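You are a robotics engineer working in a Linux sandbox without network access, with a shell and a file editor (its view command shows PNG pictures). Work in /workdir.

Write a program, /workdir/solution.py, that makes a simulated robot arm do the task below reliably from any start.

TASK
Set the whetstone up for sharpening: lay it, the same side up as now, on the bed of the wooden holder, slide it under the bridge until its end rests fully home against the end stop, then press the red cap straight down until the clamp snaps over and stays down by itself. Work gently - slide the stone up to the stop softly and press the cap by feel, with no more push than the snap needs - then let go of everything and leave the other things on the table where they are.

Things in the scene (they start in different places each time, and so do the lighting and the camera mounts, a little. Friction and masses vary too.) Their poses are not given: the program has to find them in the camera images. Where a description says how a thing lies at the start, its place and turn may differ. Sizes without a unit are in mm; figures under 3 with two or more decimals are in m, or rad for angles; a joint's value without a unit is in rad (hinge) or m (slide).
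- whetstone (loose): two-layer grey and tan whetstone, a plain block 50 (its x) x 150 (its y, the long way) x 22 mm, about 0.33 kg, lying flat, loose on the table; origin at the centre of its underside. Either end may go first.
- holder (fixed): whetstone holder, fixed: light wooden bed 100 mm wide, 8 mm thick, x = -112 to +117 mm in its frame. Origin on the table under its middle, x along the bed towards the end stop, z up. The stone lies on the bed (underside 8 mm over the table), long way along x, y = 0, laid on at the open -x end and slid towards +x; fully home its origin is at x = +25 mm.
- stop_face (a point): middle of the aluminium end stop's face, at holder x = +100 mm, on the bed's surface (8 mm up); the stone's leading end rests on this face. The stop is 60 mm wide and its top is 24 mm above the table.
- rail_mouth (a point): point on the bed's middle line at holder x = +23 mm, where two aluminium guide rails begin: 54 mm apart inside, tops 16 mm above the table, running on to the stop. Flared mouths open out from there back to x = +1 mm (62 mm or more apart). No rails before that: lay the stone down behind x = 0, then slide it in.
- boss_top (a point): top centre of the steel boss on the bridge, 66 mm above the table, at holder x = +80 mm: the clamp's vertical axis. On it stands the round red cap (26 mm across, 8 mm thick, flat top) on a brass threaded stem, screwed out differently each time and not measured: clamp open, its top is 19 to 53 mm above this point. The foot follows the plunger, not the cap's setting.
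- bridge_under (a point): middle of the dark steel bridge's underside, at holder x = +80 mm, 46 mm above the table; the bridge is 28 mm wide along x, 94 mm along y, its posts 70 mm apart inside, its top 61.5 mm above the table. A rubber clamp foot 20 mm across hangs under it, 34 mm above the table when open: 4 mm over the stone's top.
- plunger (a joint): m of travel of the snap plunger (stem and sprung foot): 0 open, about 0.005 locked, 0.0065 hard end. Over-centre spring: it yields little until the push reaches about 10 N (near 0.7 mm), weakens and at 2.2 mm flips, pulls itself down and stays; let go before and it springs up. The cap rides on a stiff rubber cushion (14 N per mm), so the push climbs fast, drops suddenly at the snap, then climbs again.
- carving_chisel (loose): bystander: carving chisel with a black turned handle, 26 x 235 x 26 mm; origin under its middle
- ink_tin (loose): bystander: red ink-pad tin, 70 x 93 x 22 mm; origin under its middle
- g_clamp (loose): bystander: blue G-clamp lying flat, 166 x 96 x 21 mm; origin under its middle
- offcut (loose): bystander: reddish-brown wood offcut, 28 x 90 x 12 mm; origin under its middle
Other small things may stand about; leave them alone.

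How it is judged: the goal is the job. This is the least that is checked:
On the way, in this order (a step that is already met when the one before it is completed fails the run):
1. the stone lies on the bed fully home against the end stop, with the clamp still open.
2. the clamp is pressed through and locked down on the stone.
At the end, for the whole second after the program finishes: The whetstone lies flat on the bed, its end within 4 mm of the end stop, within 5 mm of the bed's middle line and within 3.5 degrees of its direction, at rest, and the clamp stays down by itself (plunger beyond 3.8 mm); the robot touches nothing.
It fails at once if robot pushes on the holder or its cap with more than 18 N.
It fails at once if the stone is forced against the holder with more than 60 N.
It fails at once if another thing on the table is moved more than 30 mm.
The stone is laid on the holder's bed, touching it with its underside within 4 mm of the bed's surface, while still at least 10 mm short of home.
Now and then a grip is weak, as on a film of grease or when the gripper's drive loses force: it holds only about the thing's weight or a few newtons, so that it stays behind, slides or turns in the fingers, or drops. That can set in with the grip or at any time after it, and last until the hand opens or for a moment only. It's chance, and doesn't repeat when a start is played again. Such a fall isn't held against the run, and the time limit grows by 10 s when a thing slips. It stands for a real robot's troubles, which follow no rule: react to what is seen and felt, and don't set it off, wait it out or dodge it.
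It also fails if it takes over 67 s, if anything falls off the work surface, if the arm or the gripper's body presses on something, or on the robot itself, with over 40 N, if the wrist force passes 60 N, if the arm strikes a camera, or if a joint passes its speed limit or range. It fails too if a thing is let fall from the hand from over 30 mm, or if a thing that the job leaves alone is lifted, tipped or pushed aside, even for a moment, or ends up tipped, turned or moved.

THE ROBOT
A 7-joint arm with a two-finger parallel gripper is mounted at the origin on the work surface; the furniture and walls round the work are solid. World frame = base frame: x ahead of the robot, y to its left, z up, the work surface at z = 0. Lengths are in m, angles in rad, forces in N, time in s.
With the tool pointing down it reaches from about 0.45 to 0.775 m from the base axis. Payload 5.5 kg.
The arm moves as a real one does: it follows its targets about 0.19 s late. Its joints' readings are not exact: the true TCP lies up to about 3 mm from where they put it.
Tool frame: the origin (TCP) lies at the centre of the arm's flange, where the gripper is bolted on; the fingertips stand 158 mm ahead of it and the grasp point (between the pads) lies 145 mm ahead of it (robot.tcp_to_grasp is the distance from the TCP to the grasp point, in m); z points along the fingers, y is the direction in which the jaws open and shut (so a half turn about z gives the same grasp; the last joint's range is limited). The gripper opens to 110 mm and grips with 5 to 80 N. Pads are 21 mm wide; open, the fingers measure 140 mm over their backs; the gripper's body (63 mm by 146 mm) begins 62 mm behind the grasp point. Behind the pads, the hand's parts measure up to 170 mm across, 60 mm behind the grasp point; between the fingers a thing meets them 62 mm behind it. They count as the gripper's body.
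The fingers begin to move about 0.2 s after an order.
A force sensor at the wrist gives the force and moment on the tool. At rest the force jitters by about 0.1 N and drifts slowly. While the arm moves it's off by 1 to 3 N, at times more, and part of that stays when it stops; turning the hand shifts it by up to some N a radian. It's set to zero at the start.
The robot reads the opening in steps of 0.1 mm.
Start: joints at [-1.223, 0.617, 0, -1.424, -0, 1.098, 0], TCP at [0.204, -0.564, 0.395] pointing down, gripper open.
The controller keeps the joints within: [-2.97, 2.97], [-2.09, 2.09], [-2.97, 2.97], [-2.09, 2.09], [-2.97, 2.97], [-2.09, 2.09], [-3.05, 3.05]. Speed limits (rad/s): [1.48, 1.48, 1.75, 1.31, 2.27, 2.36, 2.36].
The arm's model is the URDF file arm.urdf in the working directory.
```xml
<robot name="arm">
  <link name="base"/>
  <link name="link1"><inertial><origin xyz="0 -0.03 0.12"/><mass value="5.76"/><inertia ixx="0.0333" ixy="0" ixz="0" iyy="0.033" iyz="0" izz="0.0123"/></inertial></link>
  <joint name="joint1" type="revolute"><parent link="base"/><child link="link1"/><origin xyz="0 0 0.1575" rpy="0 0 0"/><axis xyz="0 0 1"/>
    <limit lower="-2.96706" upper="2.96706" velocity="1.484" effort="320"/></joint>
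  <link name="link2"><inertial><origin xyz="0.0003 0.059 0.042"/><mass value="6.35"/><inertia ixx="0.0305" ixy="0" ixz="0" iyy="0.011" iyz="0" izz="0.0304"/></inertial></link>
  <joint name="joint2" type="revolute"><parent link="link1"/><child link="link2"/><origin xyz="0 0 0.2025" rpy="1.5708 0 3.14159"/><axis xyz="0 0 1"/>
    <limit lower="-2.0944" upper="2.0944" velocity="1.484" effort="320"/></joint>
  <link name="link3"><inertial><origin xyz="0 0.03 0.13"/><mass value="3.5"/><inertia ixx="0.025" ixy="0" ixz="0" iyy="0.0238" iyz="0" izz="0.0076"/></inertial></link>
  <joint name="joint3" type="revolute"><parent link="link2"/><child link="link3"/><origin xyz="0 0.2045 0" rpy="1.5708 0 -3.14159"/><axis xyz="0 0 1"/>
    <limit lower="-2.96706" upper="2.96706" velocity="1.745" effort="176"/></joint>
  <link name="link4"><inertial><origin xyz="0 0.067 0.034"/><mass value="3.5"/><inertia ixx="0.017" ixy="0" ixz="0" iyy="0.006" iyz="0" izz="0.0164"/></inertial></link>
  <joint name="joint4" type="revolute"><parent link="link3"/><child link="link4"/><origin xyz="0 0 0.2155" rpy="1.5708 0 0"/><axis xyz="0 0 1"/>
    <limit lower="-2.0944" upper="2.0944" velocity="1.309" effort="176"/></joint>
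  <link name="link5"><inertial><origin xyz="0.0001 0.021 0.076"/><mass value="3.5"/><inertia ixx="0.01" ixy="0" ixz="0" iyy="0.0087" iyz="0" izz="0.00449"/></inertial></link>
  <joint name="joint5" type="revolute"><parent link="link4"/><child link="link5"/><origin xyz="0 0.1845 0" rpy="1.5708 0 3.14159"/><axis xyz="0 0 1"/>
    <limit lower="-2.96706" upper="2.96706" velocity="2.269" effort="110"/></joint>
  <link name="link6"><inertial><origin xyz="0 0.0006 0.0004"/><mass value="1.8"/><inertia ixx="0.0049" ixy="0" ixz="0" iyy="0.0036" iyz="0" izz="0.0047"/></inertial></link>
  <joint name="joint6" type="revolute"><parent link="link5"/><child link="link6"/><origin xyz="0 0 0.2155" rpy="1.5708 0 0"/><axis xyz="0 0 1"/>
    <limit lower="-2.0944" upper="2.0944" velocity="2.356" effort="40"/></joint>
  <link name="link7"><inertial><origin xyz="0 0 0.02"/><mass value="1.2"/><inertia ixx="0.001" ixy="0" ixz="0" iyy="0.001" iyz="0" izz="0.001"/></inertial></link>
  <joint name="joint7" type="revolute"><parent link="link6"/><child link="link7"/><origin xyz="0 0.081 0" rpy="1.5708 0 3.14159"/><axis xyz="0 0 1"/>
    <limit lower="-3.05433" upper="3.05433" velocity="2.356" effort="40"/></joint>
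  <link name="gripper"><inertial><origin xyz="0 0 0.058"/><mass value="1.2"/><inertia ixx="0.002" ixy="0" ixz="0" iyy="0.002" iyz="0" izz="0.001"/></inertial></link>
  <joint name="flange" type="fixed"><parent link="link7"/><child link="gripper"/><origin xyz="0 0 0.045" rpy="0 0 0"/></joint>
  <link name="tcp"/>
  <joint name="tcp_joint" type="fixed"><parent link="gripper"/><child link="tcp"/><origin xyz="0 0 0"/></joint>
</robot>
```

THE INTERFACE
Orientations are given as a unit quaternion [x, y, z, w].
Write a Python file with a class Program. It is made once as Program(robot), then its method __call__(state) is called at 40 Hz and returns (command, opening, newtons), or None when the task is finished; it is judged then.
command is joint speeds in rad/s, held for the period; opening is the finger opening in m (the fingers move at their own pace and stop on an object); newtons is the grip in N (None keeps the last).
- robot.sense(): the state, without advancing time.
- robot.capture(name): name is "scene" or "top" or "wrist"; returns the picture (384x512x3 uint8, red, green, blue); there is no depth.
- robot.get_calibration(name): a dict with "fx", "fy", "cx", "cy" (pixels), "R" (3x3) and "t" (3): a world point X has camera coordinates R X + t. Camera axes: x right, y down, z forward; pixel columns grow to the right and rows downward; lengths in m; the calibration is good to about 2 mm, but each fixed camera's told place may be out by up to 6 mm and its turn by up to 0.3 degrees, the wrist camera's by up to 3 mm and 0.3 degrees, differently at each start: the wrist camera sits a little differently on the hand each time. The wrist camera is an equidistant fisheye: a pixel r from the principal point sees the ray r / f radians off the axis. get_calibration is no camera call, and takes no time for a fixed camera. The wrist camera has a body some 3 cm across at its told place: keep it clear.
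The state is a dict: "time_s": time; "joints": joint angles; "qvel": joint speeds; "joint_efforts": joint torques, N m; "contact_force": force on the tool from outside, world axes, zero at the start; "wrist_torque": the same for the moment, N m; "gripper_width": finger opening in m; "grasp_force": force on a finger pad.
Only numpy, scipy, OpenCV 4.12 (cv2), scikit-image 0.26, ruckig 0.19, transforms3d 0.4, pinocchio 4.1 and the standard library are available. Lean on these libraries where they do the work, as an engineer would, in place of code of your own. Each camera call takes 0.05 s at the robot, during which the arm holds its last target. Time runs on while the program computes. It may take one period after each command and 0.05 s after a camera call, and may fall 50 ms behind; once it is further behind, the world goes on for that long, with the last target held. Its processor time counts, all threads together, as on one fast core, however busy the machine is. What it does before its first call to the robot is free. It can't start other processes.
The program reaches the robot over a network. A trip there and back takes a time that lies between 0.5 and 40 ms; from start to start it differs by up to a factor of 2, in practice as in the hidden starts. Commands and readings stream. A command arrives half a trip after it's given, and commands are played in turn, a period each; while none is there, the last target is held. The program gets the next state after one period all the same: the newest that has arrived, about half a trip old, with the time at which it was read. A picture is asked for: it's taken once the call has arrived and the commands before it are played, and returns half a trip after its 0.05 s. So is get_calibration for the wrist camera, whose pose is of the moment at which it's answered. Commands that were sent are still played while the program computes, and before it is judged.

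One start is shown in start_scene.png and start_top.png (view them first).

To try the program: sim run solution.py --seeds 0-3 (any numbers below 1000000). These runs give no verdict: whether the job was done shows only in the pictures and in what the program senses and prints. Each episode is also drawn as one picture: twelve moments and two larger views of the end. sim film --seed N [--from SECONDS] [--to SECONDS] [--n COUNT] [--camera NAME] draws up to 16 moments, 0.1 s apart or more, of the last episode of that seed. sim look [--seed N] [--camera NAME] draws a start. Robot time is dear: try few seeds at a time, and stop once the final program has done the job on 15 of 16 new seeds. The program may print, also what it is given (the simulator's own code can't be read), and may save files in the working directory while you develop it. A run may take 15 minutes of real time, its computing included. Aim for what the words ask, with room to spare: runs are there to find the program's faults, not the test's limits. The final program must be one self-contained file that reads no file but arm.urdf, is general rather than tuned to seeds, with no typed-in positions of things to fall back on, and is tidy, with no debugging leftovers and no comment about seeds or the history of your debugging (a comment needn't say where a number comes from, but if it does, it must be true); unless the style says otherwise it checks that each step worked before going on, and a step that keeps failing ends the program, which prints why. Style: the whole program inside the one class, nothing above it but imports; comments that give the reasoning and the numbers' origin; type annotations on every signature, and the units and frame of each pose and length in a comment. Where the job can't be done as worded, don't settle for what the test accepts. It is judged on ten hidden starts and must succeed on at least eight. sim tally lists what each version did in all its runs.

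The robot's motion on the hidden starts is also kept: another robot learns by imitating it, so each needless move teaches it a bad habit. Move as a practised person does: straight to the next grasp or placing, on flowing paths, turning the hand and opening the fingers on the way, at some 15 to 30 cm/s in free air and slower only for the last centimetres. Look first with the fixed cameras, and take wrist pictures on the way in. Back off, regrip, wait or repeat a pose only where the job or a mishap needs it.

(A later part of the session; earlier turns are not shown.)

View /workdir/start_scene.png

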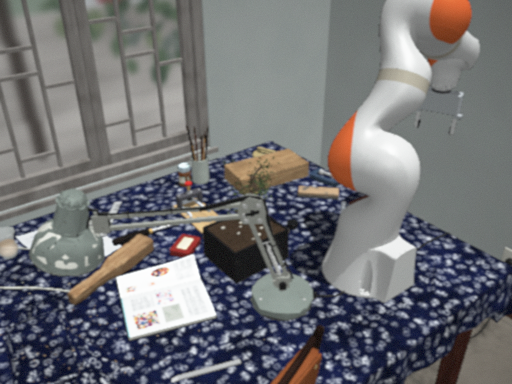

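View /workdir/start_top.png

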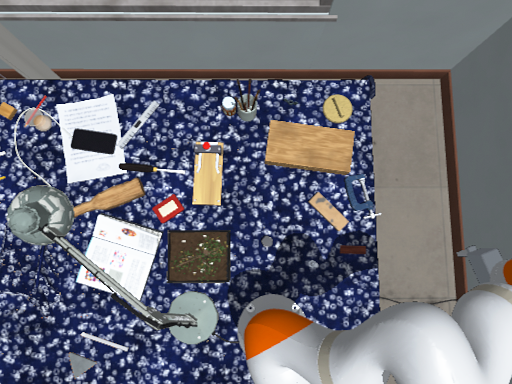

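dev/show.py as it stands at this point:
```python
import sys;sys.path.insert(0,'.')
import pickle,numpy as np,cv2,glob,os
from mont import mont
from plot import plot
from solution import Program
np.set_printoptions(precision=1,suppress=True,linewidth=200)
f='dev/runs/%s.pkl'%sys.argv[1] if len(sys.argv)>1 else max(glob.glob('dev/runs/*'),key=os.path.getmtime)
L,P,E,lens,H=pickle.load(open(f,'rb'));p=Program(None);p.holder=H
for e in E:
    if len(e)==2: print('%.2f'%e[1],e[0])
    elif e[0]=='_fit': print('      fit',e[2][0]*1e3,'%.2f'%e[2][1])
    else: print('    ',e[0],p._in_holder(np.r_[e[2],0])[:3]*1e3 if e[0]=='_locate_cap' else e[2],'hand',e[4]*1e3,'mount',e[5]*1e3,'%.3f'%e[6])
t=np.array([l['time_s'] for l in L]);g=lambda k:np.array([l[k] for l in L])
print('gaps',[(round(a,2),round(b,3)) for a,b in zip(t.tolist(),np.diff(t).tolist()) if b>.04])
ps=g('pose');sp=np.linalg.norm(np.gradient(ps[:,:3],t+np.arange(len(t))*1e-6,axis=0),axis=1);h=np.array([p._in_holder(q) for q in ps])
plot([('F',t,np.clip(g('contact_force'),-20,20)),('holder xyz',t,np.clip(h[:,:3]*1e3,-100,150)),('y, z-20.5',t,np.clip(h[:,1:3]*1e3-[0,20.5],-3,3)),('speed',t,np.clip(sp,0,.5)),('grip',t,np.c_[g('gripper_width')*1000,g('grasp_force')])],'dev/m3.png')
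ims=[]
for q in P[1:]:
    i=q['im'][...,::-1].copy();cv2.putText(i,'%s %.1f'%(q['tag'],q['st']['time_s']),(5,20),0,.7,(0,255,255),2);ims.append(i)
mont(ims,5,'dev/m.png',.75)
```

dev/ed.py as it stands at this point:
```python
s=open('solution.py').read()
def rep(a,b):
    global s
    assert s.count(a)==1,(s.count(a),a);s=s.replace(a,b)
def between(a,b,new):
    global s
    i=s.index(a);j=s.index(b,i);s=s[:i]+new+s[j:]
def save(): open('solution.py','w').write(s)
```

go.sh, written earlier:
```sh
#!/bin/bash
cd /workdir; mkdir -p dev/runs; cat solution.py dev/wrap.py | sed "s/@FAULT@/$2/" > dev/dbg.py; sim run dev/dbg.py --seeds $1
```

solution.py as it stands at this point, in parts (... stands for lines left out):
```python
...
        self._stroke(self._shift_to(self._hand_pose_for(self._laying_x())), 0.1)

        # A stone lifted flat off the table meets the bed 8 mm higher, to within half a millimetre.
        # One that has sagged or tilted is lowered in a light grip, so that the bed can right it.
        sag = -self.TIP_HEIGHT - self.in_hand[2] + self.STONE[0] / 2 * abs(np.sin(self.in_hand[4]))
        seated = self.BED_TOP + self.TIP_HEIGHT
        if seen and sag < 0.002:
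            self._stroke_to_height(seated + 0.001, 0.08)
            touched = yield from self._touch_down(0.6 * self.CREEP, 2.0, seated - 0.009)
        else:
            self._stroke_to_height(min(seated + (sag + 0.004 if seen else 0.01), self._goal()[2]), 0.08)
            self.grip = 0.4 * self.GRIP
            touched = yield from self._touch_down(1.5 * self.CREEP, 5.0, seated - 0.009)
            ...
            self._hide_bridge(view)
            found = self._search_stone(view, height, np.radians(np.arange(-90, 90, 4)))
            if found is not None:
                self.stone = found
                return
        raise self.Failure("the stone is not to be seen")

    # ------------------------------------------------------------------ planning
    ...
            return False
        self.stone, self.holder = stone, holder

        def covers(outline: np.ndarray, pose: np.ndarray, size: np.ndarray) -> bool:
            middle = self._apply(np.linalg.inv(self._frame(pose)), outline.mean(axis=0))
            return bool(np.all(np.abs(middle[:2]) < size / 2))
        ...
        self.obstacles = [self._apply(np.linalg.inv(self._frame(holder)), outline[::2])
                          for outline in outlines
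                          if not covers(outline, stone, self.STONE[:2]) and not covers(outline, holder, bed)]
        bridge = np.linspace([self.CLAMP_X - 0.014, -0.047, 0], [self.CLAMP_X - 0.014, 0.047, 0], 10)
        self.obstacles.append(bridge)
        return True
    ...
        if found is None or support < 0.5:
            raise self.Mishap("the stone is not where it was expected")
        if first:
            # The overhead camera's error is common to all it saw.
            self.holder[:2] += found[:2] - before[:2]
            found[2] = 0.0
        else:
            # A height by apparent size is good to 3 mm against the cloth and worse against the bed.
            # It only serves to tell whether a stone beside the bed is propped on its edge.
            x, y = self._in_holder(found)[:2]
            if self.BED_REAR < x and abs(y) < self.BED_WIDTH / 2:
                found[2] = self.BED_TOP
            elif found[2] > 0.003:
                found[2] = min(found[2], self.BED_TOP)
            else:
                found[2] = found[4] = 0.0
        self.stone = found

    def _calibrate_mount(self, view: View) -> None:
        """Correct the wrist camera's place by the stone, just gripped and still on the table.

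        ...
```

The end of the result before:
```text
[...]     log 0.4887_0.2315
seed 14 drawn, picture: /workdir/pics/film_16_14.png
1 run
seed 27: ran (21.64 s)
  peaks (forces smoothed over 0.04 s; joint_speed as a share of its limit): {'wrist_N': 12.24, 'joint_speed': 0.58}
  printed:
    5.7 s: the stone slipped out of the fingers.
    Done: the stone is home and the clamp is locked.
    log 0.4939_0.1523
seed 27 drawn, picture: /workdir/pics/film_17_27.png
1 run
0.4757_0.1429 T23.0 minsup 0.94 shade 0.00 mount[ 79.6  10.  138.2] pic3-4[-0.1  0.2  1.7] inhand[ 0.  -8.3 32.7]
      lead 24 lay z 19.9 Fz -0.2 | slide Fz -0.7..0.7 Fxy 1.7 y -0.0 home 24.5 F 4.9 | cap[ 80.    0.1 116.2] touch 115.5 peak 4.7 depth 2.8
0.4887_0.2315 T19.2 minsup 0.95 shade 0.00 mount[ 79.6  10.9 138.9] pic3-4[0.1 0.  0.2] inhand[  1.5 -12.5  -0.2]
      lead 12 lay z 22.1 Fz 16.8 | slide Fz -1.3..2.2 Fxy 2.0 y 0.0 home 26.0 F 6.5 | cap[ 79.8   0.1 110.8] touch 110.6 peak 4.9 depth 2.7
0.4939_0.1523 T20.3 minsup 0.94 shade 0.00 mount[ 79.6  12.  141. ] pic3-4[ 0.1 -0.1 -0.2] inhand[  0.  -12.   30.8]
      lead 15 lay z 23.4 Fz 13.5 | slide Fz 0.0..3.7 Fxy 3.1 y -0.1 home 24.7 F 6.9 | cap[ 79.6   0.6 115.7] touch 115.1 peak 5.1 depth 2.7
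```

```bash
cd /workdir; for n in 0.4757_0.1429 0.4887_0.2315 0.4939_0.1523; do python dev/show.py $n | grep -A1 -B1 -E "_refine_stone|_refine_in" | grep -E "fit|_refine_in"; cp dev/m.png dev/b_$n.png; cp dev/m3.png dev/a_$n.png; echo; done; python -c "
import cv2,numpy as np,glob
cv2.imwrite('dev/m2.png',np.vstack([cv2.imread(f)[:576] for f in sorted(glob.glob('dev/b_0*'))]))"
```

View /workdir/dev/m2.png

View /workdir/dev/a_0.4757_0.1429.png

```text
      fit [  463.3   -67.2     0.  -1686.3     0. ] 0.94
      fit [  462.3   -67.9     1.1 -1686.5     0. ] 0.98
      fit [  449.8    25.8     3.4 -1310.1    70.1] 0.98
      fit [  447.2    25.1     0.  -1303.8     0. ] 0.96
      fit [ 426.3  145.3   37.9 -192.5   36.3] 0.98
     _refine_in_hand True hand [ 0.   0.  -8.4  0.  36.4] mount [ 79.6  10.  138.2] 0.000
      fit [ 476.7  139.1    0.7 -171.9    0. ] 1.00
      fit [ 427.5  147.6   11.7 -171.8   32.7] 1.00
     _refine_in_hand True hand [ 0.   0.  -8.3  0.  32.7] mount [ 79.6  10.  138.2] 0.000
      fit [ 476.7  138.9    1.2 -173.5    0. ] 1.00

      fit [  449.5   -97.6     0.  -1912.2     0. ] 0.95
      fit [  447.9   -97.      0.4 -1912.8     0. ] 1.00
      fit [ 455.3  142.7    3.4 -233.5   43.3] 0.96
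      fit [426.6 226.2  34.7 -21.2  25. ] 1.00
     _refine_in_hand True hand [  0.   0. -12.   0.  25.] mount [ 79.6  10.9 138.9] 0.000
      fit [491.  225.6   0.6 -29.9  -0. ] 1.00
      fit [429.6 227.6   9.6 -29.6   0.1] 1.00
     _refine_in_hand True hand [  1.5   0.  -12.5   0.   -0.2] mount [ 79.6  10.9 138.9] 0.000
      fit [490.9 225.6   0.7 -30.2   0. ] 1.00

      fit [  455.3  -141.      0.  -1416.3     0. ] 0.95
      fit [  452.4  -141.5    -1.7 -1415.8    -0.1] 1.00
      fit [ 439.5   81.8    6.9 -360.8   47.4] 0.94
      fit [427.3 144.7  33.6 127.   70.3] 1.00
     _refine_in_hand True hand [  0.    0.  -13.    0.   70.1] mount [ 79.6  12.  141. ] 0.000
      fit [492.  154.2   1.5 124.8  -0. ] 1.00
      fit [432.5 147.   11.3 124.9  31. ] 1.00
     _refine_in_hand True hand [  0.    0.  -12.    0.   30.8] mount [ 79.6  12.  141. ] 0.000
      fit [492.  154.2   1.4 125.1  -0. ] 1.00
```

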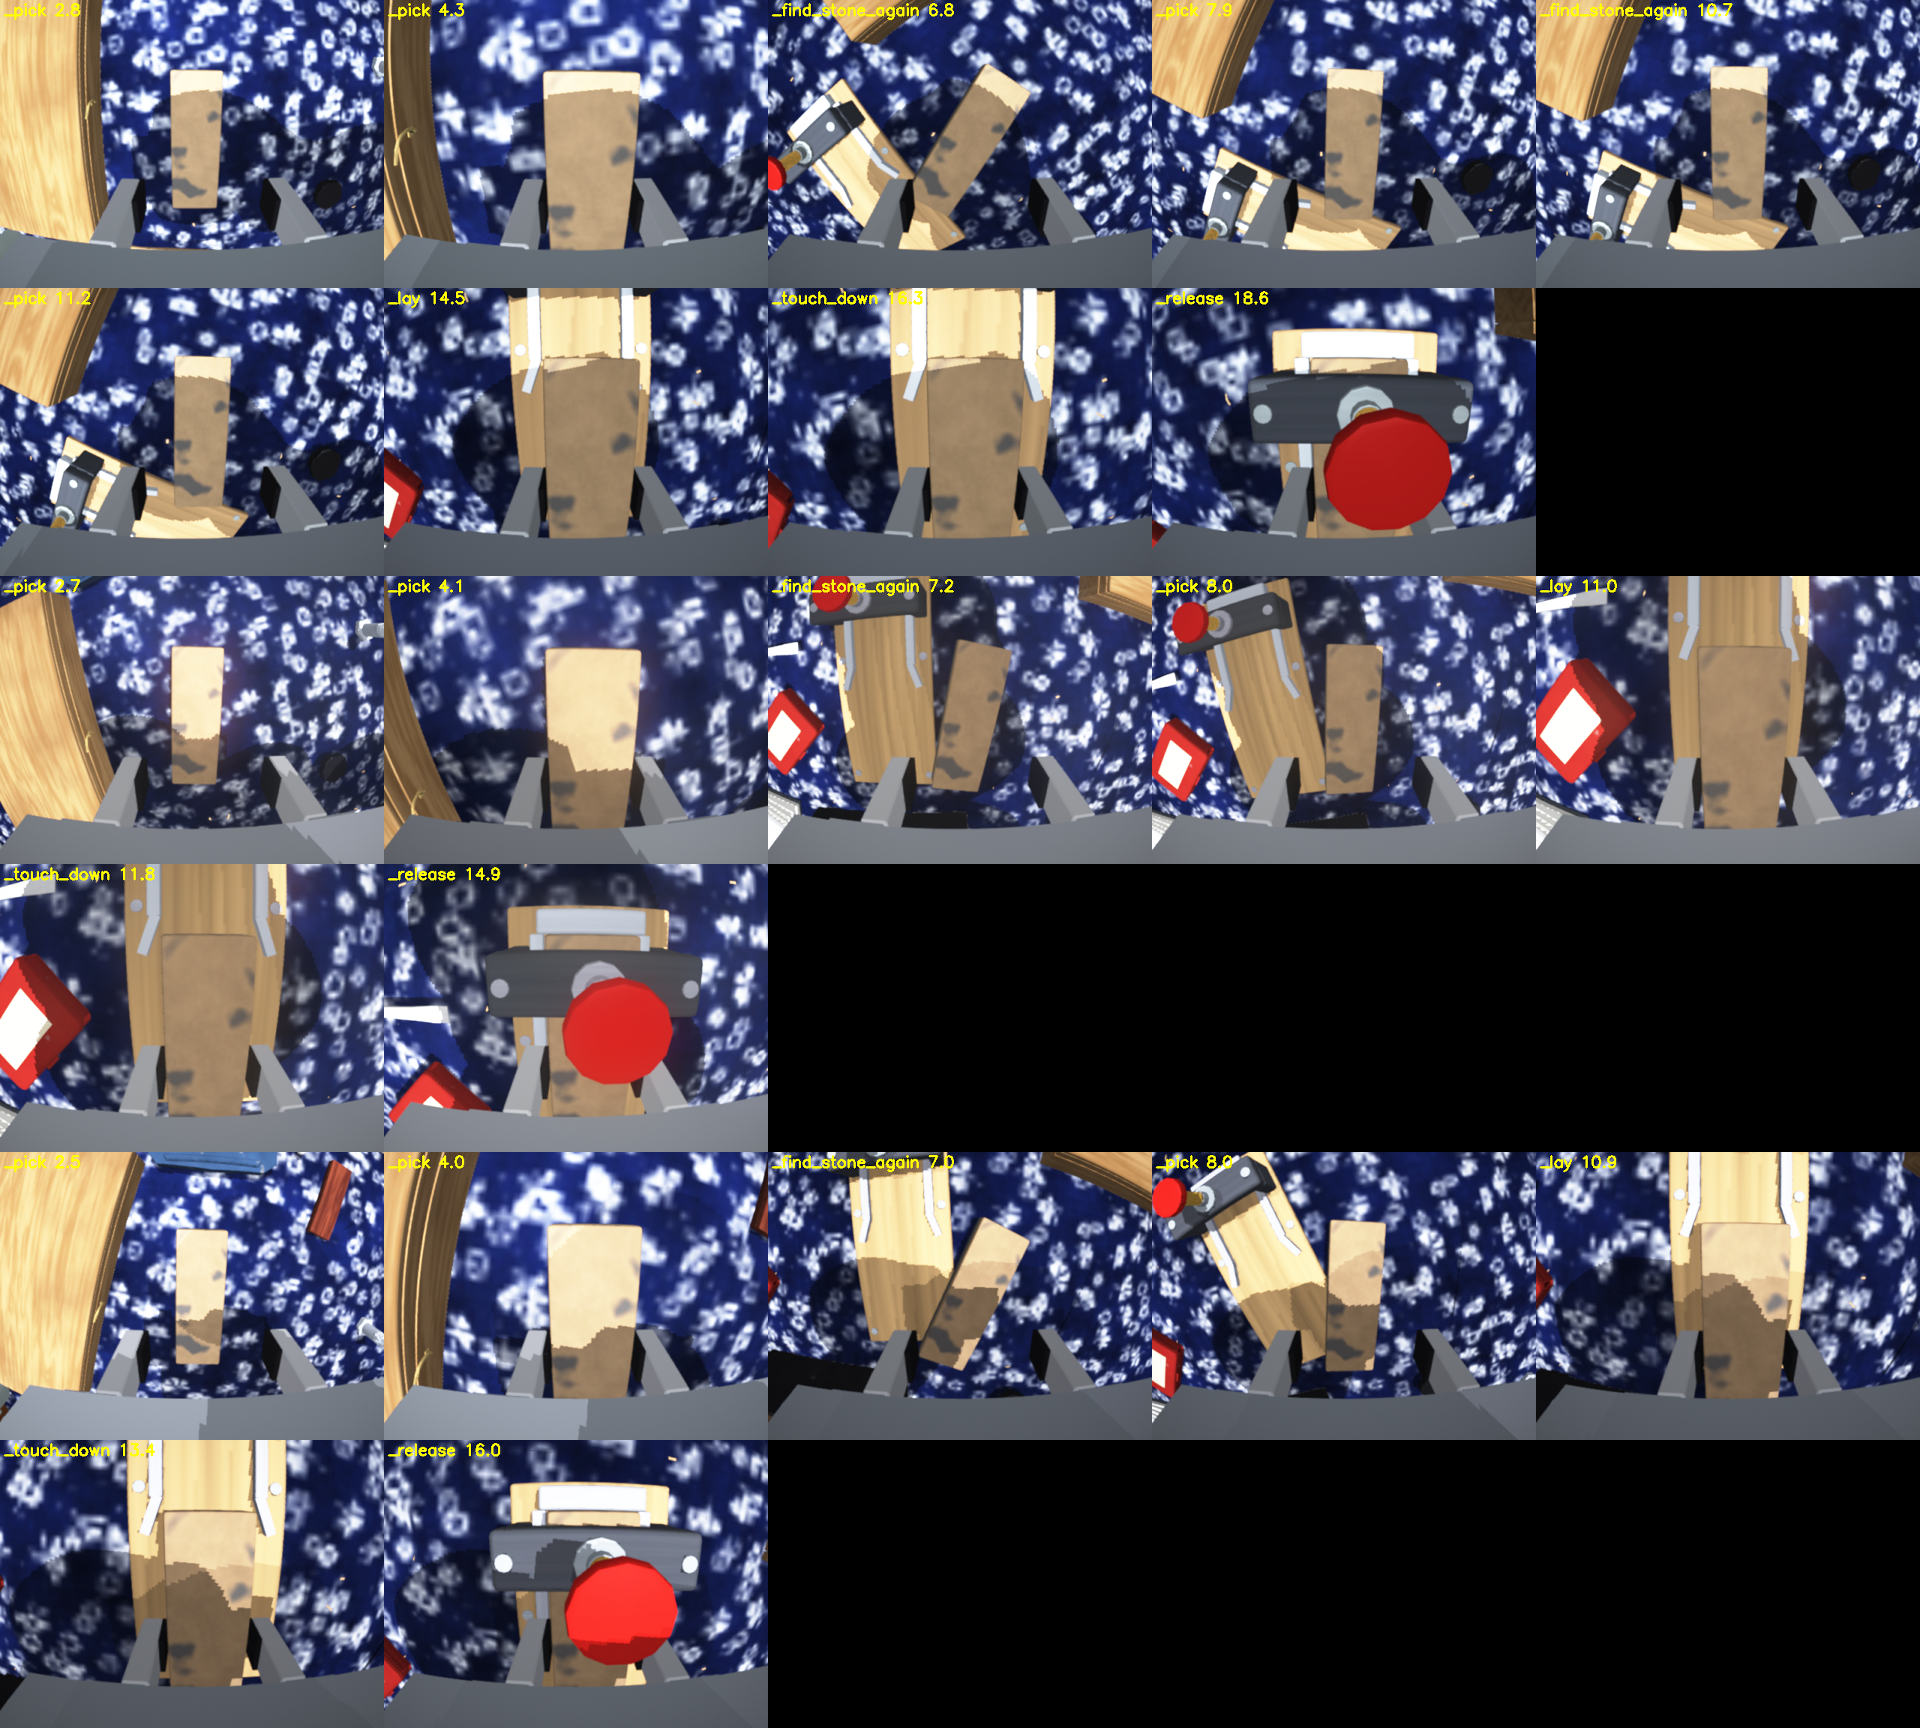

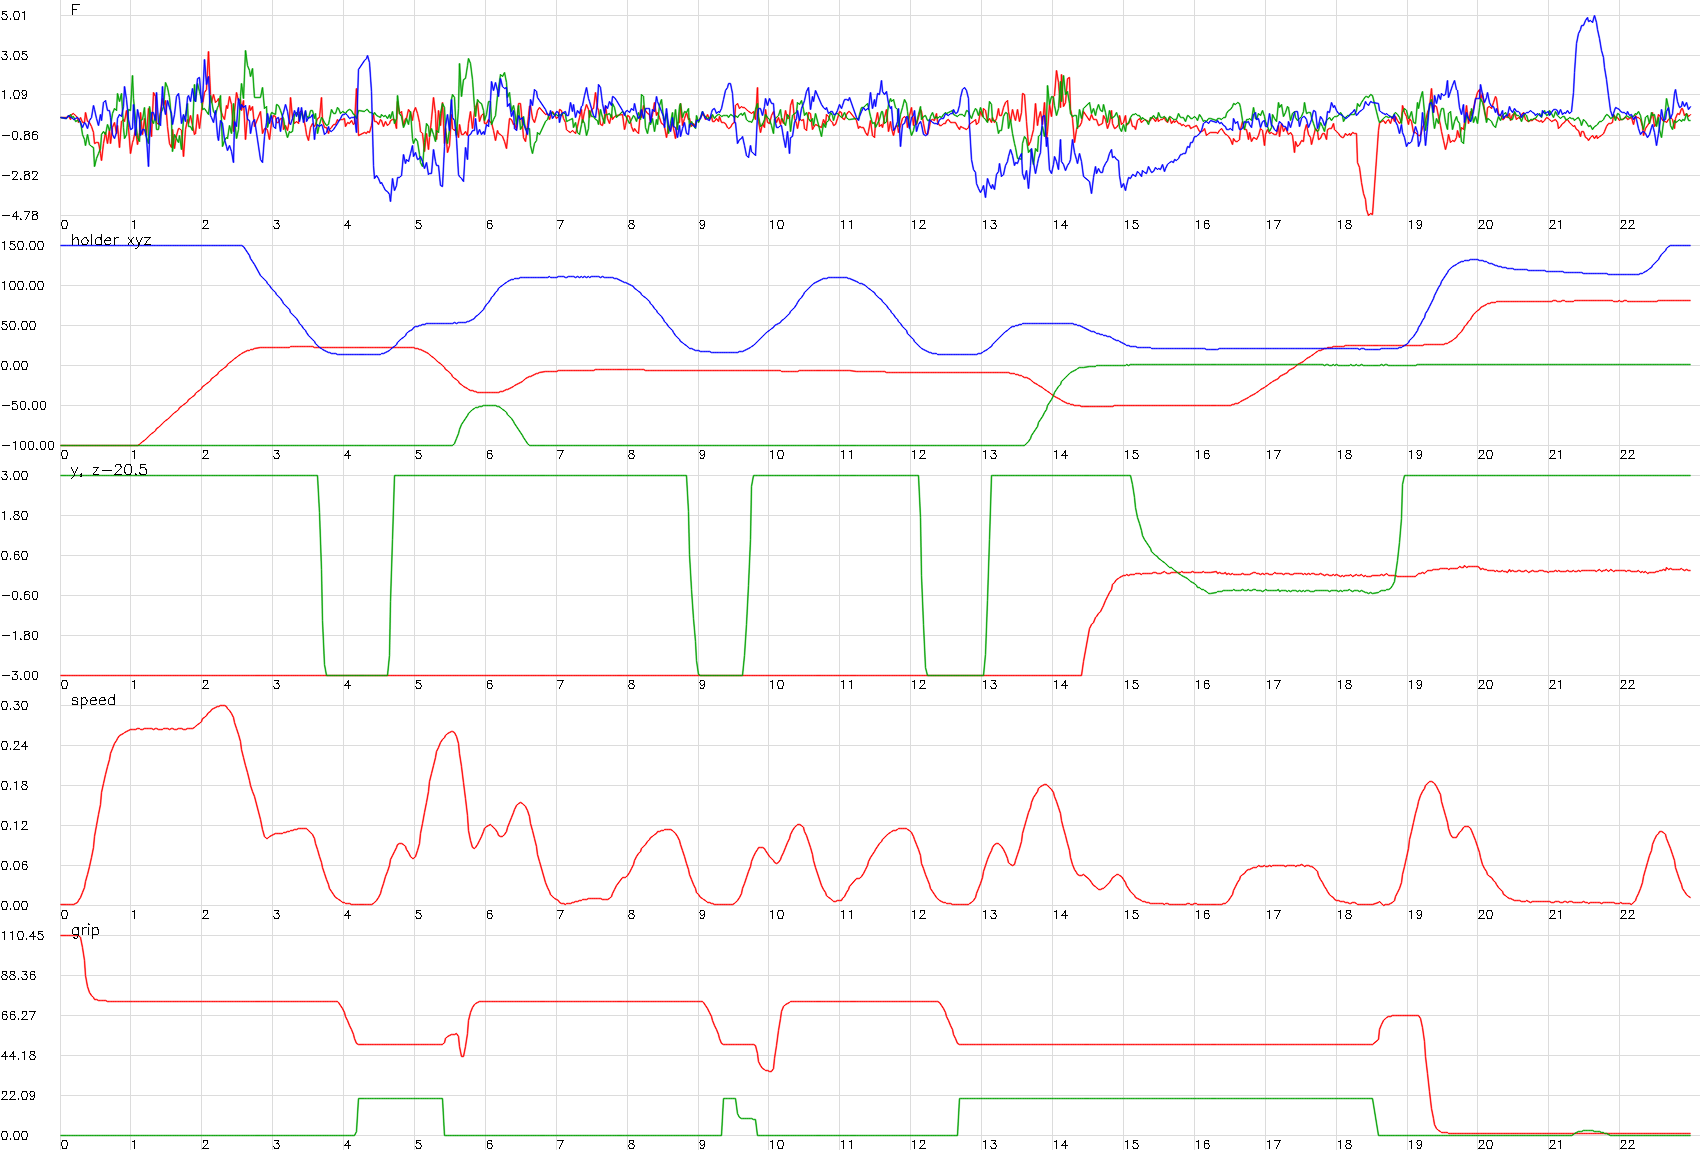

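```bash
cd /workdir; cat > dev/ed9.py <<'E'
from ed import *
between("        if first:\n            # The overhead camera's error","        self.stone = found\n\n    def _cal",'''        if first:
            # The overhead camera's error is common to all it saw.
            self.holder[:2] += found[:2] - before[:2]
        # Its height follows from what it lies on, more surely than from its apparent size.
        outline = self._apply(self._frame(self._in_holder(found)), self.stone_edges[:, :3])
        if self._over_bed(outline.mean(axis=0)):
            found[2] = self.BED_TOP
        elif np.any(self._over_bed(outline)):
            found[2] = self.BED_TOP / 2     # propped on the bed's edge
        else:
            found[2] = found[4] = 0.0
''')
rep("    def _calibrate_mount",'''    def _over_bed(self, points: np.ndarray) -> np.ndarray:
        """Which points (m, holder frame) lie over the bed."""
        x, y = points[..., 0], points[..., 1]
        return (self.BED_REAR < x) & (x < self.BED_FRONT) & (np.abs(y) < self.BED_WIDTH / 2)

    def _calibrate_mount''')
rep("if seen and sag < 0.002:","if seen and sag < 0.002 and self.stone[2] == 0:")
rep("(sag + 0.004 if seen else 0.01)","(max(sag, 0) + 0.004 if seen else 0.01)")
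rep("# One that has sagged or tilted is lowered in a light grip, so that the bed can right it.","# Any other, or one that has sagged, is lowered in a light grip so the bed can right it.")
between("        def covers(","        bridge = np.lin",'''        others = [outline[::2] for outline, (_, pose) in zip(outlines, stones) if pose is not stone]
        others = [self._apply(np.linalg.inv(self._frame(holder)), outline) for outline in others]
        self.obstacles = [outline for outline in others if not self._over_bed(outline.mean(axis=0))]
''')
save()
E
python dev/ed9.py; python dev/t_top.py | awk '{print $2}' | sort | uniq -c; dev/go.sh 24 _carry,1.62,0.2,0.056,20; dev/go.sh 20 _slide,0.9,0.5,0.052,20; dev/go.sh 25 _slide,1.9,3,0.052,20;  python dev/sum.py 3; cat solution.py
```

```text
     40 True
seed 24: ran (28.17 s)
  peaks (forces smoothed over 0.04 s; joint_speed as a share of its limit): {'wrist_N': 18.48, 'joint_speed': 0.46}
  printed:
    6.2 s: the stone slipped out of the fingers.
    13.4 s: the stone sits badly in the fingers.
    Done: the stone is home and the clamp is locked.
    log 0.4782_0.2609
seed 24 drawn, picture: /workdir/pics/film_18_24.png
1 run
seed 20: ran (23.45 s, 0.05 s of it while the program computed)
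  peaks (forces smoothed over 0.04 s; joint_speed as a share of its limit): {'wrist_N': 6.87, 'joint_speed': 0.42}
  printed:
    11.8 s: the stone has not reached the end stop.
    Done: the stone is home and the clamp is locked.
    log 0.5702_0.2167
seed 20 drawn, picture: /workdir/pics/film_19_20.png
1 run
seed 25: ran (17.18 s)
  peaks (forces smoothed over 0.04 s; joint_speed as a share of its limit): {'wrist_N': 4.76, 'joint_speed': 0.43}
  printed:
    Done: the stone is home and the clamp is locked.
    log 0.5683_0.1503
seed 25 drawn, picture: /workdir/pics/film_20_25.png
1 run
0.4782_0.2609 T26.9 minsup 0.98 shade 0.00 mount[ 79.6   7.9 140.5] pic3-4[-0.3 -0.1 -1.5] inhand[  2.  -13.8   8.5]
      lead 16 lay z 20.5 Fz 20.8 | slide Fz -1.4..2.3 Fxy 2.6 y -0.0 home 25.5 F 6.4 | cap[ 79.7  -0.1 105.2] touch 105.3 peak 5.0 depth 2.7
0.5702_0.2167 T22.1 minsup 0.94 shade 0.00 mount[ 79.6  10.3 138.6] pic3-4[ 0.9 -0.3  0.9] inhand[  0.6 -10.4  12.5]
      lead -3 lay z 20.9 Fz 4.0 | slide Fz -1.0..2.9 Fxy 3.0 y 0.0 home 29.1 F 7.2 | cap[ 81.3  -0.2 100.4] touch 100.3 peak 4.8 depth 2.7
0.5683_0.1503 T15.9 minsup 0.96 shade 0.00 mount[ 79.6   8.3 139.2] pic3-4[0.1 0.4 1.1] inhand[ -0.1 -10.4   1.3]
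      lead -3 lay z 20.8 Fz 5.1 | slide Fz -0.2..2.8 Fxy 2.3 y -0.0 home 28.2 F 0.4 | cap[ 79.    0.2 110.8] touch 110.8 peak 4.9 depth 2.7
from __future__ import annotations

from collections.abc import Callable, Generator
from typing import Any

import cv2
import numpy as np
import pinocchio as pin
import ruckig
from scipy.interpolate import CubicHermiteSpline
from scipy.ndimage import gaussian_filter1d
from scipy.optimize import least_squares
from transforms3d.euler import euler2mat


class Program:
    """Lay the whetstone on its holder, slide it home and snap the clamp down.

    Units are m, rad, N and s throughout. Frames, all with z up:
      world   the robot's base, z = 0 on the table;
      hand    origin midway between the fingertips, x towards the wrist camera, y along the jaws;
      stone   origin under its middle, x the long way, towards the end that goes first;
      holder  origin on the table under its middle, x along the bed towards the end stop.
    A pose is (x, y, z, heading) or (x, y, z, heading, pitch), in the world unless said otherwise.

    The job is one generator that yields once per control period. It moves the hand by adding
    smooth strokes to a plan; strokes that overlap in time add up, which rounds the corners.
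    """

    # Robot, from its description.
    DT = 0.025                  # s, control period
    LAG = 0.19                  # s, by which the arm follows its targets
    FINGER_LENGTH = 0.158       # m, flange to fingertips
    MIN_RADIUS = 0.413          # m from the base axis; the elbow's limit is met at 0.412 (URDF)
    MAX_RADIUS = 0.775          # m from the base axis

    # Stone and holder, from the task's description.
    STONE = np.array([0.150, 0.050, 0.022])     # m, length, width, thickness
    BED_REAR, BED_FRONT = -0.112, 0.117         # m, holder x
    BED_WIDTH, BED_TOP = 0.100, 0.008           # m
    RAIL_TOP = 0.016                            # m over the table
    STOP_X, CLAMP_X = 0.100, 0.080              # m, holder x
    CAP_RADIUS, CAP_THICKNESS = 0.013, 0.008    # m
    CAP_TOPS = (0.085, 0.119)                   # m over the table, lowest and highest setting

    # Choices.
    GRIP = 20.0             # N; ample for 3.3 N of stone, yet a jam slips before the 60 N limit
    OPENING = 0.074         # m; 12 mm of play on each side of the stone
    TIP_HEIGHT = 0.0125     # m, fingertips over the stone's underside: 4.5 mm over the rails
    CARRY_HEIGHT = 0.040    # m, stone's underside: over the rails and the flat things about
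    LAST_HAND_X = 0.0295    # m, holder x; at 0.0355 the gripper's body would meet a high cap
    FAST = 0.27             # m/s, in free air
    CREEP = 0.0025          # m/s into a contact; the arm was measured at some 60 N per mm
    RIM = 0.009             # m; a thing may reach this far beyond its warm-coloured part
    ATTEMPTS = 7            # a weak grip may recur; a try takes about 5 s

    class Mishap(Exception):
        """A step did not work, but is worth another try."""

    class Failure(Exception):
        """The job cannot be finished."""

    class View:
        """One picture, with its camera's frame and, for the wrist's fisheye, the hand's (4x4, to world)."""

        def __init__(self, rgb: np.ndarray, lens: dict[str, Any], camera: np.ndarray,
                     hand: np.ndarray | None = None) -> None:
            self.camera, self.hand = camera, hand
            self.focal = np.array([lens["fx"], lens["fy"]])
            self.centre = np.array([lens["cx"], lens["cy"]])
            # Colour ratios, so that shadows drop out; the offset calms the noise of dark pixels.
            red, green, blue = cv2.split(np.log(rgb.astype(np.float32) + 10))
            self.redness = red - green
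            self.warmth = red - blue
            # The weight 0.75 made lit and shaded patches of one surface equal in sample pictures:
            # the stone comes out at 0.13 to 0.16, the bed over 0.19, metal near 0, the cloth below.
            self.yellowness = green - blue - 0.75 * self.redness
            self.brightness = rgb[..., 1]

        def project(self, points: np.ndarray) -> np.ndarray:
            """Pixels of world points."""
            local = (points - self.camera[:3, 3]) @ self.camera[:3, :3]
            off_axis = np.hypot(local[..., :1], local[..., 1:2]) + 1e-12
            depth = local[..., 2:]
            scale = 1 / depth if self.hand is None else np.arctan2(off_axis, depth) / off_axis
            return local[..., :2] * scale * self.focal + self.centre

        def rays(self, pixels: np.ndarray) -> np.ndarray:
            """World directions of fisheye pixels."""
            plane = (pixels - self.centre) / self.focal
            angle = np.linalg.norm(plane, axis=1, keepdims=True)
            return np.hstack([plane * np.sinc(angle / np.pi), np.cos(angle)]) @ self.camera[:3, :3].T

        def sample(self, channel: np.ndarray, points: np.ndarray) -> np.ndarray:
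            """A channel's values at a 2-D array of world points; NaN outside the picture."""
            pixels = self.project(points).astype(np.float32)
            return cv2.remap(channel, pixels, None, cv2.INTER_LINEAR, borderValue=np.nan)

        def hide(self, frame: np.ndarray, low: tuple[float, ...], high: tuple[float, ...]) -> None:
            """Mark as unknown what a box covers (corners `low` and `high`, m, in `frame`)."""
            corners = np.stack(np.meshgrid(*zip(low, high)), -1).reshape(-1, 3)
            pixels = self.project(Program._apply(frame, corners)).round().astype(np.int32)
            cv2.fillConvexPoly(self.yellowness, cv2.convexHull(pixels), np.nan)

    def __init__(self, robot: Any) -> None:
        cv2.setNumThreads(1)
        self.robot = robot
        self.model = pin.buildModelFromUrdf("arm.urdf")
        self.data = self.model.createData()
        self.tcp = self.model.getFrameId("tcp")
        self.stone_edges, self.holder_edges = self._edge_models()

        self.state: dict[str, Any] = {}
        self.joints = np.zeros(7)               # rad, joint targets
        self.target = np.zeros(4)               # hand pose that the joint targets stand for
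        self.plan = np.zeros((0, 4))            # steps of that pose in the coming periods
        self.opening, self.grip = self.OPENING, self.GRIP
        self.forces: list[np.ndarray] = []      # N, world axes, one reading per period
        self.unloaded = np.zeros(3)             # N, reading when the bed bears the gripped stone

        self.lens: dict[str, Any] = {}          # wrist camera's calibration
        self.mount = np.eye(4)                  # wrist camera to hand frame
        self.calibrated = False                 # whether the mount has been corrected yet
        self.stone = np.zeros(5)                # pose where it was last seen lying
        self.in_hand = np.zeros(5)              # pose of the gripped stone in the hand frame
        self.stop_felt = 0                      # times it has been pushed against the end stop
        self.holder = np.zeros(5)               # pose
        self.obstacles: list[np.ndarray] = []   # m, outlines of other things, holder frame
        self.job = self._job()

    def __call__(self, state: dict[str, Any]) -> tuple[np.ndarray, float, float] | None:
        self.state = state
        self.forces.append(np.array(state["contact_force"]))
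        try:
            next(self.job)
        except StopIteration:
            return None
        if len(self.plan):
            self.target = self.target + self.plan[0]
            self.plan = self.plan[1:]
        speeds = (self._inverse_kinematics(self.target) - self.joints) / self.DT
        speeds /= max(1.0, np.max(np.abs(speeds) / (0.9 * self.model.velocityLimit)))
        self.joints = self.joints + speeds * self.DT
        return speeds, self.opening, self.grip

    # ------------------------------------------------------------------ the job

    def _job(self) -> Generator[None]:
        self.joints = np.array(self.state["joints"])
        self.target = self._pose(self._hand(self.joints))[:4]
        try:
            self._survey()
            cap = yield from self._bring_stone_home()
            yield from self._lock_clamp(cap)
            print("Done: the stone is home and the clamp is locked.")
        except self.Failure as failure:
            print(f"Giving up: {failure}.")
        self._stroke_to_height(max(self._goal()[2] + 0.05, 0.10), 0.15)
        yield from self._follow()
        yield from self._wait(self.LAG)

    def _bring_stone_home(self) -> Generator[None, None, np.ndarray]:
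        """Pick, lay, slide and release, starting over after a mishap; returns the cap's top."""
        for attempt in range(self.ATTEMPTS):
            try:
                if attempt:
                    yield from self._find_stone_again()
                yield from self._pick()
                if self._on_track():
                    felt = yield from self._slide(doubt=0.003)
                else:
                    yield from self._carry()
                    yield from self._lay()
                    felt = yield from self._slide(doubt=0.0015)
                return (yield from self._release(felt))
            except self.Mishap as mishap:
                print(f"{self.state['time_s']:.1f} s: {mishap}.")
                yield from self._let_go()
        raise self.Failure(f"the stone is not home after {self.ATTEMPTS} tries")

    def _pick(self) -> Generator[None]:
        """Swing over the stone, correct the aim by a wrist picture on the way down, and grip."""
        self._choose_leading_end()
        shift = self._shift_to(self.stone)
        across = self._stroke(shift, self.FAST, self._least_bow(shift))
        # Sinking outlasts the swing, so the picture is taken from some 12 cm, with all of the
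        # stone in view, and the hand flows on into the last descent.
        self._stroke_to_height(0.075 + self.stone[2], 0.15, end=across + 14)
        yield from self._follow(across)
        view = self._look()
        self._refine_stone(view)
        behind = 0.0
        if self._on_track():
            self._refine_holder(view, self._frame(self.stone))
            behind = 0.008      # m; it need not be lifted, and this leaves the hand more travel
        if not self.MIN_RADIUS - 0.008 < np.hypot(*self.stone[:2]) < self.MAX_RADIUS:
            raise self.Failure("the stone lies out of the arm's reach")
        grasp = self._apply(self._frame(self.stone), np.array([-behind, 0, 0]))
        self._stroke(self._shift_to(np.r_[grasp, self.stone[3]]), 0.1)
        self._stroke_to_height(self.stone[2] + self.TIP_HEIGHT, 0.12)
        free = self._force(8)
        yield from self._follow(check=lambda: self._check_force(free, 10.0, "the fingers"))

        # Closing at 0.1 m/s centres the stone between the pads without a knock.
        self.grip = self.GRIP
        for _ in range(round(1.2 / self.DT)):
            self.opening = max(self.opening - 0.1 * self.DT, self.STONE[1] - 0.015)
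            yield
            if self.state["gripper_width"] > self.OPENING - 0.005:
                self.unloaded = self._force(4)
            if self._holding() and self.state["grasp_force"] > 0.7 * self.GRIP:
                self.in_hand = np.array([behind, 0.0, -self.TIP_HEIGHT, 0.0, self.stone[4]])
                if not self.calibrated:
                    self._calibrate_mount(self._look())
                return
        raise self.Mishap("the fingers did not get a firm hold of the stone")

    def _carry(self) -> Generator[None]:
        """Lift the stone and take it, turning, to over the open end of the bed."""
        free = self._force(4)
        lift = self._stroke_to_height(self.CARRY_HEIGHT + self.TIP_HEIGHT, 0.15)
        shift = self._shift_to(self._hand_pose_for(self._laying_x()))
        across = self._stroke(shift, self.FAST, self._clear_bend(shift), start=round(0.55 * lift))
        # It sinks to 8 mm over the rails as it arrives, while the arm catches up for a picture.
        self._stroke_to_height(self.RAIL_TOP + 0.008 + self.TIP_HEIGHT, 0.08, end=across + 11)

        def check() -> None:
            self._check_held()
            self._check_force(free, 14.0, "the carried stone")

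        yield from self._follow(across + 5, check)

    def _lay(self) -> Generator[None]:
        """Line the stone up by a wrist picture and lower it until the bed takes its weight."""
        view = self._look()
        seen = self._refine_in_hand(view)
        self._refine_holder(view, view.hand @ self._frame(self.in_hand))
        self._stroke(self._shift_to(self._hand_pose_for(self._laying_x())), 0.1)

        # A stone lifted flat off the table meets the bed 8 mm higher, to within half a millimetre.
        # Any other, or one that has sagged, is lowered in a light grip so the bed can right it.
        sag = -self.TIP_HEIGHT - self.in_hand[2] + self.STONE[0] / 2 * abs(np.sin(self.in_hand[4]))
        seated = self.BED_TOP + self.TIP_HEIGHT
        if seen and sag < 0.002 and self.stone[2] == 0:
            self._stroke_to_height(seated + 0.001, 0.08)
            touched = yield from self._touch_down(0.6 * self.CREEP, 2.0, seated - 0.009)
        else:
            self._stroke_to_height(min(seated + (max(sag, 0) + 0.004 if seen else 0.01), self._goal()[2]), 0.08)
< truncated lines 280-697 >
...0.014, side * (gap - 0.003), -0.003), (0.014, side * (gap + 0.02), 0.08))
        for y in np.arange(-0.09, 0.08, 0.03):      # in slices, as the fisheye bends the body's edge
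            view.hide(hand, (-0.032, y, 0.084), (0.032, y + 0.03, 0.12))
        return view

    def _hide_bridge(self, view: View) -> None:
        """Blank out the bridge and the cap at any of its heights (holder frame, 2 mm to spare)."""
        frame = self._frame(self.holder)
        view.hide(frame, (self.CLAMP_X - 0.016, -0.049, 0.044), (self.CLAMP_X + 0.016, 0.049, 0.063))
        reach = self.CAP_RADIUS + 0.002
        view.hide(frame, (self.CLAMP_X - reach, -reach, 0.063),
                  (self.CLAMP_X + reach, reach, self.CAP_TOPS[1]))

    def _stoneness(self, view: View) -> np.ndarray:
        """1 where a pixel has the stone's colour, 0 where it has not, NaN where it is hidden."""
        warm = np.clip((view.yellowness - 0.02) / 0.06, 0, 1)
        if not self.calibrated:
            return warm     # until it is first gripped, it has only the cloth around it
        # The bed is yellower than the stone, or else so bright that its colour is burnt out.
        return warm * np.clip((0.195 - view.yellowness) / 0.04, 0, 1) * (view.brightness < 250)

    def _patch(self, view: View, channel: np.ndarray, pose: np.ndarray, xs: np.ndarray,
               ys: np.ndarray, z: float) -> np.ndarray:
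        """A channel on a grid (m, in the frame of `pose`): columns along x, rows along y."""
        grid = np.stack(np.broadcast_arrays(xs, ys[:, None], z), -1)
        return view.sample(channel, self._apply(self._frame(pose), grid))

    def _search_stone(self, view: View, reach: float, turns: np.ndarray) -> np.ndarray | None:
        """Best stone-sized, stone-coloured rectangle within `reach` and `turns` of its last pose."""
        cell = 0.002
        span = np.arange(-round(reach / cell) - 45, round(reach / cell) + 46) * cell
        guess = np.r_[self.stone[:2], np.clip(self.stone[2], 0, self.BED_TOP), self.stone[3]]
        # Stone colour counts +1, any other -1, and what is hidden 0. The shaded side of a wooden
        # thing can have the stone's colour, so the known things count as other.
        like = np.nan_to_num(2 * self._patch(view, self._stoneness(view), guess, span, span, self.STONE[2]) - 1)
        middle = len(span) // 2
        to_guess = np.linalg.inv(self._frame(guess)) @ self._frame(self.holder)
        for outline in self.obstacles:
            cells = self._apply(to_guess, outline)[:, :2] / cell + middle
            cv2.fillPoly(like, [cells.round().astype(np.int32)], -1)
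        near = (np.hypot(span, span[:, None]) < reach).astype(np.uint8)
        inner, outer = (75, 25), (83, 33)       # cells: the stone, and it with a border of 8 mm
        best_score, best = 0.3, None
        for turn in turns:
            rotation = cv2.getRotationMatrix2D((middle, middle), np.degrees(turn), 1)
            turned = cv2.warpAffine(like, rotation, like.shape)
            inside, whole = (cv2.boxFilter(turned, -1, size, normalize=False) for size in (inner, outer))
            _, score, _, spot = cv2.minMaxLoc((2 * inside - whole) / np.prod(outer), near)
            if score > best_score:
                offset = np.r_[(np.array(spot) - middle) * cell, 0]
                frame = self._frame(guess + [0, 0, 0, turn])
                best_score, best = score, np.r_[self._apply(frame, offset), guess[3] + turn, 0]
        return best

    def _refine_stone(self, view: View) -> None:
        """Measure the lying stone in a wrist picture taken over it."""
        self._hide_bridge(view)
        first, before = not self.calibrated, self.stone
        # The overhead camera may be 13 mm out.
        found = self._search_stone(view, 0.02, np.radians([-3, 0, 3]))
        if found is not None:
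            found, support = self._fit(view, self._stoneness(view), self.stone_edges, found,
                                       (0.01, 0.01, 0.01, 0.1, 1e-4 if first else 0.1), 0.007)
        if found is None or support < 0.5:
            raise self.Mishap("the stone is not where it was expected")
        if first:
            # The overhead camera's error is common to all it saw.
            self.holder[:2] += found[:2] - before[:2]
        # Its height follows from what it lies on, more surely than from its apparent size.
        outline = self._apply(self._frame(self._in_holder(found)), self.stone_edges[:, :3])
        if self._over_bed(outline.mean(axis=0)):
            found[2] = self.BED_TOP
        elif np.any(self._over_bed(outline)):
            found[2] = self.BED_TOP / 2     # propped on the bed's edge
        else:
            found[2] = found[4] = 0.0
        self.stone = found

    def _over_bed(self, points: np.ndarray) -> np.ndarray:
        """Which points (m, holder frame) lie over the bed."""
        x, y = points[..., 0], points[..., 1]
        return (self.BED_REAR < x) & (x < self.BED_FRONT) & (np.abs(y) < self.BED_WIDTH / 2)

    def _calibrate_mount(self, view: View) -> None:
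        """Correct the wrist camera's place by the stone, just gripped and still on the table.

        The pads have centred and squared it and its height is known, so whatever else is seen
        is the camera's error. That leaves the camera good enough to aim between the rails.
        """
        seen = self._stone_in_hand(view, (0.01, 0.005, 0.005, 0.02, 1e-4))
        if seen is None:
            raise self.Mishap("the stone is not seen between the fingers")
        self.in_hand[0] = seen[0]
        self.mount = self._frame(self.in_hand) @ np.linalg.inv(self._frame(seen)) @ self.mount
        self.calibrated = True

    def _refine_in_hand(self, view: View) -> bool:
        """See whether the stone has slid, sagged or tilted in the fingers; False if not made out."""
        seen = self._stone_in_hand(view, (0.005, 1e-4, 0.003, 1e-4, 0.05))
        if seen is None:
            return False
        # Against the bed the stone's edges show up to 1 mm further out than against the cloth.
        slid = abs(seen[0] - self.in_hand[0]) > 0.0015
        self.in_hand = np.array([seen[0] if slid else self.in_hand[0], 0.0, seen[2], 0.0, seen[4]])
        return True

    def _stone_in_hand(self, view: View, spread: tuple[float, ...]) -> np.ndarray | None:
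        """The gripped stone's pose in the hand frame, as the picture has it."""
        self._hide_bridge(view)
        expected = self._pose(view.hand @ self._frame(self.in_hand))
        seen, support = self._fit(view, self._stoneness(view), self.stone_edges, expected, spread, 0.007)
        return self._pose(np.linalg.inv(view.hand) @ self._frame(seen)) if support > 0.5 else None

    def _refine_holder(self, view: View, stone: np.ndarray) -> None:
        """Measure the holder by what the stone (4x4, to world) leaves in view of bed and rails."""
        self._hide_bridge(view)
        length, width, top = self.STONE / [2, 2, 1] + [0.002, 0.002, 0]
        view.hide(stone, (-length, -width, 0), (length, width, top))
        found, support = self._fit(view, np.minimum(view.yellowness / 0.15, 1), self.holder_edges, self.holder,
                                   (0.008, 0.008, 0.003, 0.05, 1e-4), 0.010)
        if support < 0.5:
            raise self.Mishap("the holder is not where it was expected")
        self.holder = found * [1, 1, 0, 1, 0]

    def _slot_shows(self, view: View) -> tuple[bool, bool]:
        """Whether plainly the stone, and whether plainly the bed, shows 2 mm before the end stop."""
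        def slot(channel: np.ndarray) -> float:
            return np.median(self._patch(view, channel, self.holder, self.STOP_X - np.linspace(0.0015, 0.0025, 3),
                                         np.linspace(-0.015, 0.015, 15), self.BED_TOP + self.STONE[2]))

        return slot(self._stoneness(view)) > 0.8, slot(view.yellowness) > 0.185

    def _locate_cap(self, view: View) -> np.ndarray:
        """Centre of the cap's top (world), by fitting a disc to its red outline."""
        guess = self._apply(self._frame(self.holder), np.array([self.CLAMP_X, 0, np.mean(self.CAP_TOPS)]))
        spot = tuple(view.project(guess).tolist())
        outlines = cv2.findContours((view.redness > 0.5).astype(np.uint8), cv2.RETR_EXTERNAL,
                                    cv2.CHAIN_APPROX_NONE)[0]
        outline = next((c for c in outlines if cv2.pointPolygonTest(c, spot, False) > 0), None)
        if outline is None:
            raise self.Mishap("the cap is not to be seen")
        rays, eye = view.rays(outline[::4, 0]), view.camera[:3, 3]

        def misses(top: np.ndarray) -> np.ndarray:
            # A ray along the outline grazes the upper or the lower rim. The outline shows some
            # 0.3 mm inside the nominal radius: so much made the heights agree with touch.
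            hits = [eye + rays * (z - eye[2]) / rays[:, 2:] for z in (top[2], top[2] - self.CAP_THICKNESS)]
            radii = np.linalg.norm(np.array(hits)[..., :2] - top[:2], axis=2).min(axis=0)
            return radii - (self.CAP_RADIUS - 0.0003)

        room = np.array([0.008, 0.008, np.ptp(self.CAP_TOPS) / 2 + 0.009])
        fit = least_squares(misses, guess, bounds=(guess - room, guess + room),
                            loss="soft_l1", f_scale=0.0003, x_scale=0.01)
        if np.median(np.abs(fit.fun)) > 0.0008 or np.any(np.abs(fit.x - guess) > room - 0.001):
            raise self.Mishap("the cap does not look as it should")
        return fit.x

    def _fit(self, view: View, channel: np.ndarray, edges: np.ndarray, pose: np.ndarray,
             spread: tuple[float, ...], reach: float) -> tuple[np.ndarray, float]:
        """Fit a model's edges to the steps in a channel (0 to 1) within `reach` (m) of them.

        `spread` says how far `pose` may be out, along and about its own axes; what the picture
        does not show stays as it was. Returns the new pose and the share of the visible edges
        that agree with it.
        """
        points, normals, signs = edges[:, :3], edges[:, 3:6], edges[:, 6:]
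        tangents, eye = np.cross([0, 0, 1], normals), view.camera[:3, 3]
        start, change = self._frame(pose), np.zeros(5)      # change is in units of the spread
        noise = 0.0004                                      # m; about a pixel at the stone
        for span in (reach, 0.004, 0.002):
            offsets = np.arange(-span, span + 1e-6, 0.0002)
            probes = self._apply(start @ self._frame(change * spread),
                                 points[:, None] + offsets[:, None] * normals[:, None])
            shades = view.sample(channel, probes)
            visible = np.isfinite(shades[:, np.abs(offsets) < 0.0015]).all(axis=1)
            slopes = signs * np.nan_to_num(gaussian_filter1d(shades, 2, axis=1, order=1, truncate=3))
            slopes *= 1 - 0.3 * (offsets / span) ** 2       # of two like steps, take the nearer
            used = np.flatnonzero(visible & (slopes.max(axis=1) > 0.03))
            if len(used) < 12:
                return pose, 0.0
            rays = probes[used, slopes[used].argmax(axis=1)] - eye

            def misses(trial: np.ndarray) -> np.ndarray:
                # Distance of each step found from the plane through the camera and its edge.
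                moved = start @ self._frame(trial * spread)
                planes = np.cross(self._apply(moved, points[used]) - eye, tangents[used] @ moved[:3, :3].T)
                distances = np.sum(planes * rays, axis=1) / np.linalg.norm(planes, axis=1)
                return np.r_[distances / noise, trial]

            result = least_squares(misses, change, loss="soft_l1", max_nfev=10, xtol=1e-2, ftol=1e-3)
            change = result.x
        support = np.sum(np.abs(result.fun[:len(used)]) < 2.5) / np.sum(visible)
        return self._pose(start @ self._frame(change * spread)), support

    def _edge_models(self) -> tuple[np.ndarray, np.ndarray]:
        """Edge points of the stone and the holder, in their own frames (m).

        A row is a point, its outward normal, and the sign of the outward step in the channel
        fitted. Each edge is given for y >= 0, with its outside on the left, and mirrored.
        """
        def mirrored(edges: list[tuple[float, ...]]) -> np.ndarray:
            rows = []
            for x0, y0, x1, y1, z, sign, spacing in edges:
                length = np.hypot(x1 - x0, y1 - y0)
                for s in np.linspace(0, 1, round(length / spacing) + 1):
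                    rows.append([x0 + s * (x1 - x0), y0 + s * (y1 - y0), z,
                                 (y0 - y1) / length, (x1 - x0) / length, 0, sign])
            return np.vstack([rows, np.array(rows) * [1, -1, 1, 1, -1, 1, 1]])

        x, y, z = self.STONE / [2, 2, 1]
        stone = mirrored([(-x + 0.004, y, x - 0.004, y, z, -1, 0.003),
                          (x, y - 0.004, x, 0.002, z, -1, 0.003),
                          (-x, 0.002, -x, y - 0.004, z, -1, 0.003)])
        # The rails' outer sides and flares were measured in wrist pictures. From between the
        # rails, their outline is the upper edge outside and the lower edge inside.
        y, z, rail_top = self.BED_WIDTH / 2, self.BED_TOP, self.RAIL_TOP
        holder = mirrored([(self.BED_REAR + 0.004, y, self.BED_FRONT - 0.004, y, z, -1, 0.004),
                           (self.BED_FRONT, y - 0.003, self.BED_FRONT, 0.032, z, -1, 0.002),
                           (0.004, 0.0413, 0.022, 0.0347, rail_top, 1, 0.002),
                           (0.020, 0.0281, 0.003, 0.0345, z, 1, 0.002),
                           (0.0007, 0.0368, 0.0019, 0.0406, rail_top, 1, 0.001)])
        return stone, holder

    # ------------------------------------------------------------------ geometry

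    def _in_holder(self, pose: np.ndarray) -> np.ndarray:
        """A world pose in the holder's frame."""
        return self._pose(np.linalg.inv(self._frame(self.holder)) @ self._frame(pose))

    @staticmethod
    def _frame(pose: np.ndarray) -> np.ndarray:
        """4x4 transform of a pose."""
        frame = np.eye(4)
        frame[:3, :3] = euler2mat(0.0, pose[4] if len(pose) > 4 else 0.0, pose[3])
        frame[:3, 3] = pose[:3]
        return frame

    @staticmethod
    def _pose(frame: np.ndarray) -> np.ndarray:
        """Pose, with pitch, of a 4x4 transform."""
        return np.r_[frame[:3, 3], np.arctan2(frame[1, 0], frame[0, 0]), -np.arcsin(frame[2, 0])]

    @staticmethod
    def _camera(calibration: dict[str, Any]) -> np.ndarray:
        """4x4 transform from a camera to the world."""
        return pin.SE3(np.array(calibration["R"]), np.array(calibration["t"])).inverse().homogeneous

    @staticmethod
    def _apply(frame: np.ndarray, points: np.ndarray) -> np.ndarray:
        return points @ frame[:3, :3].T + frame[:3, 3]

    @staticmethod
    def _wrap(angle: float) -> float:
        return (angle + np.pi) % (2 * np.pi) - np.pi
```

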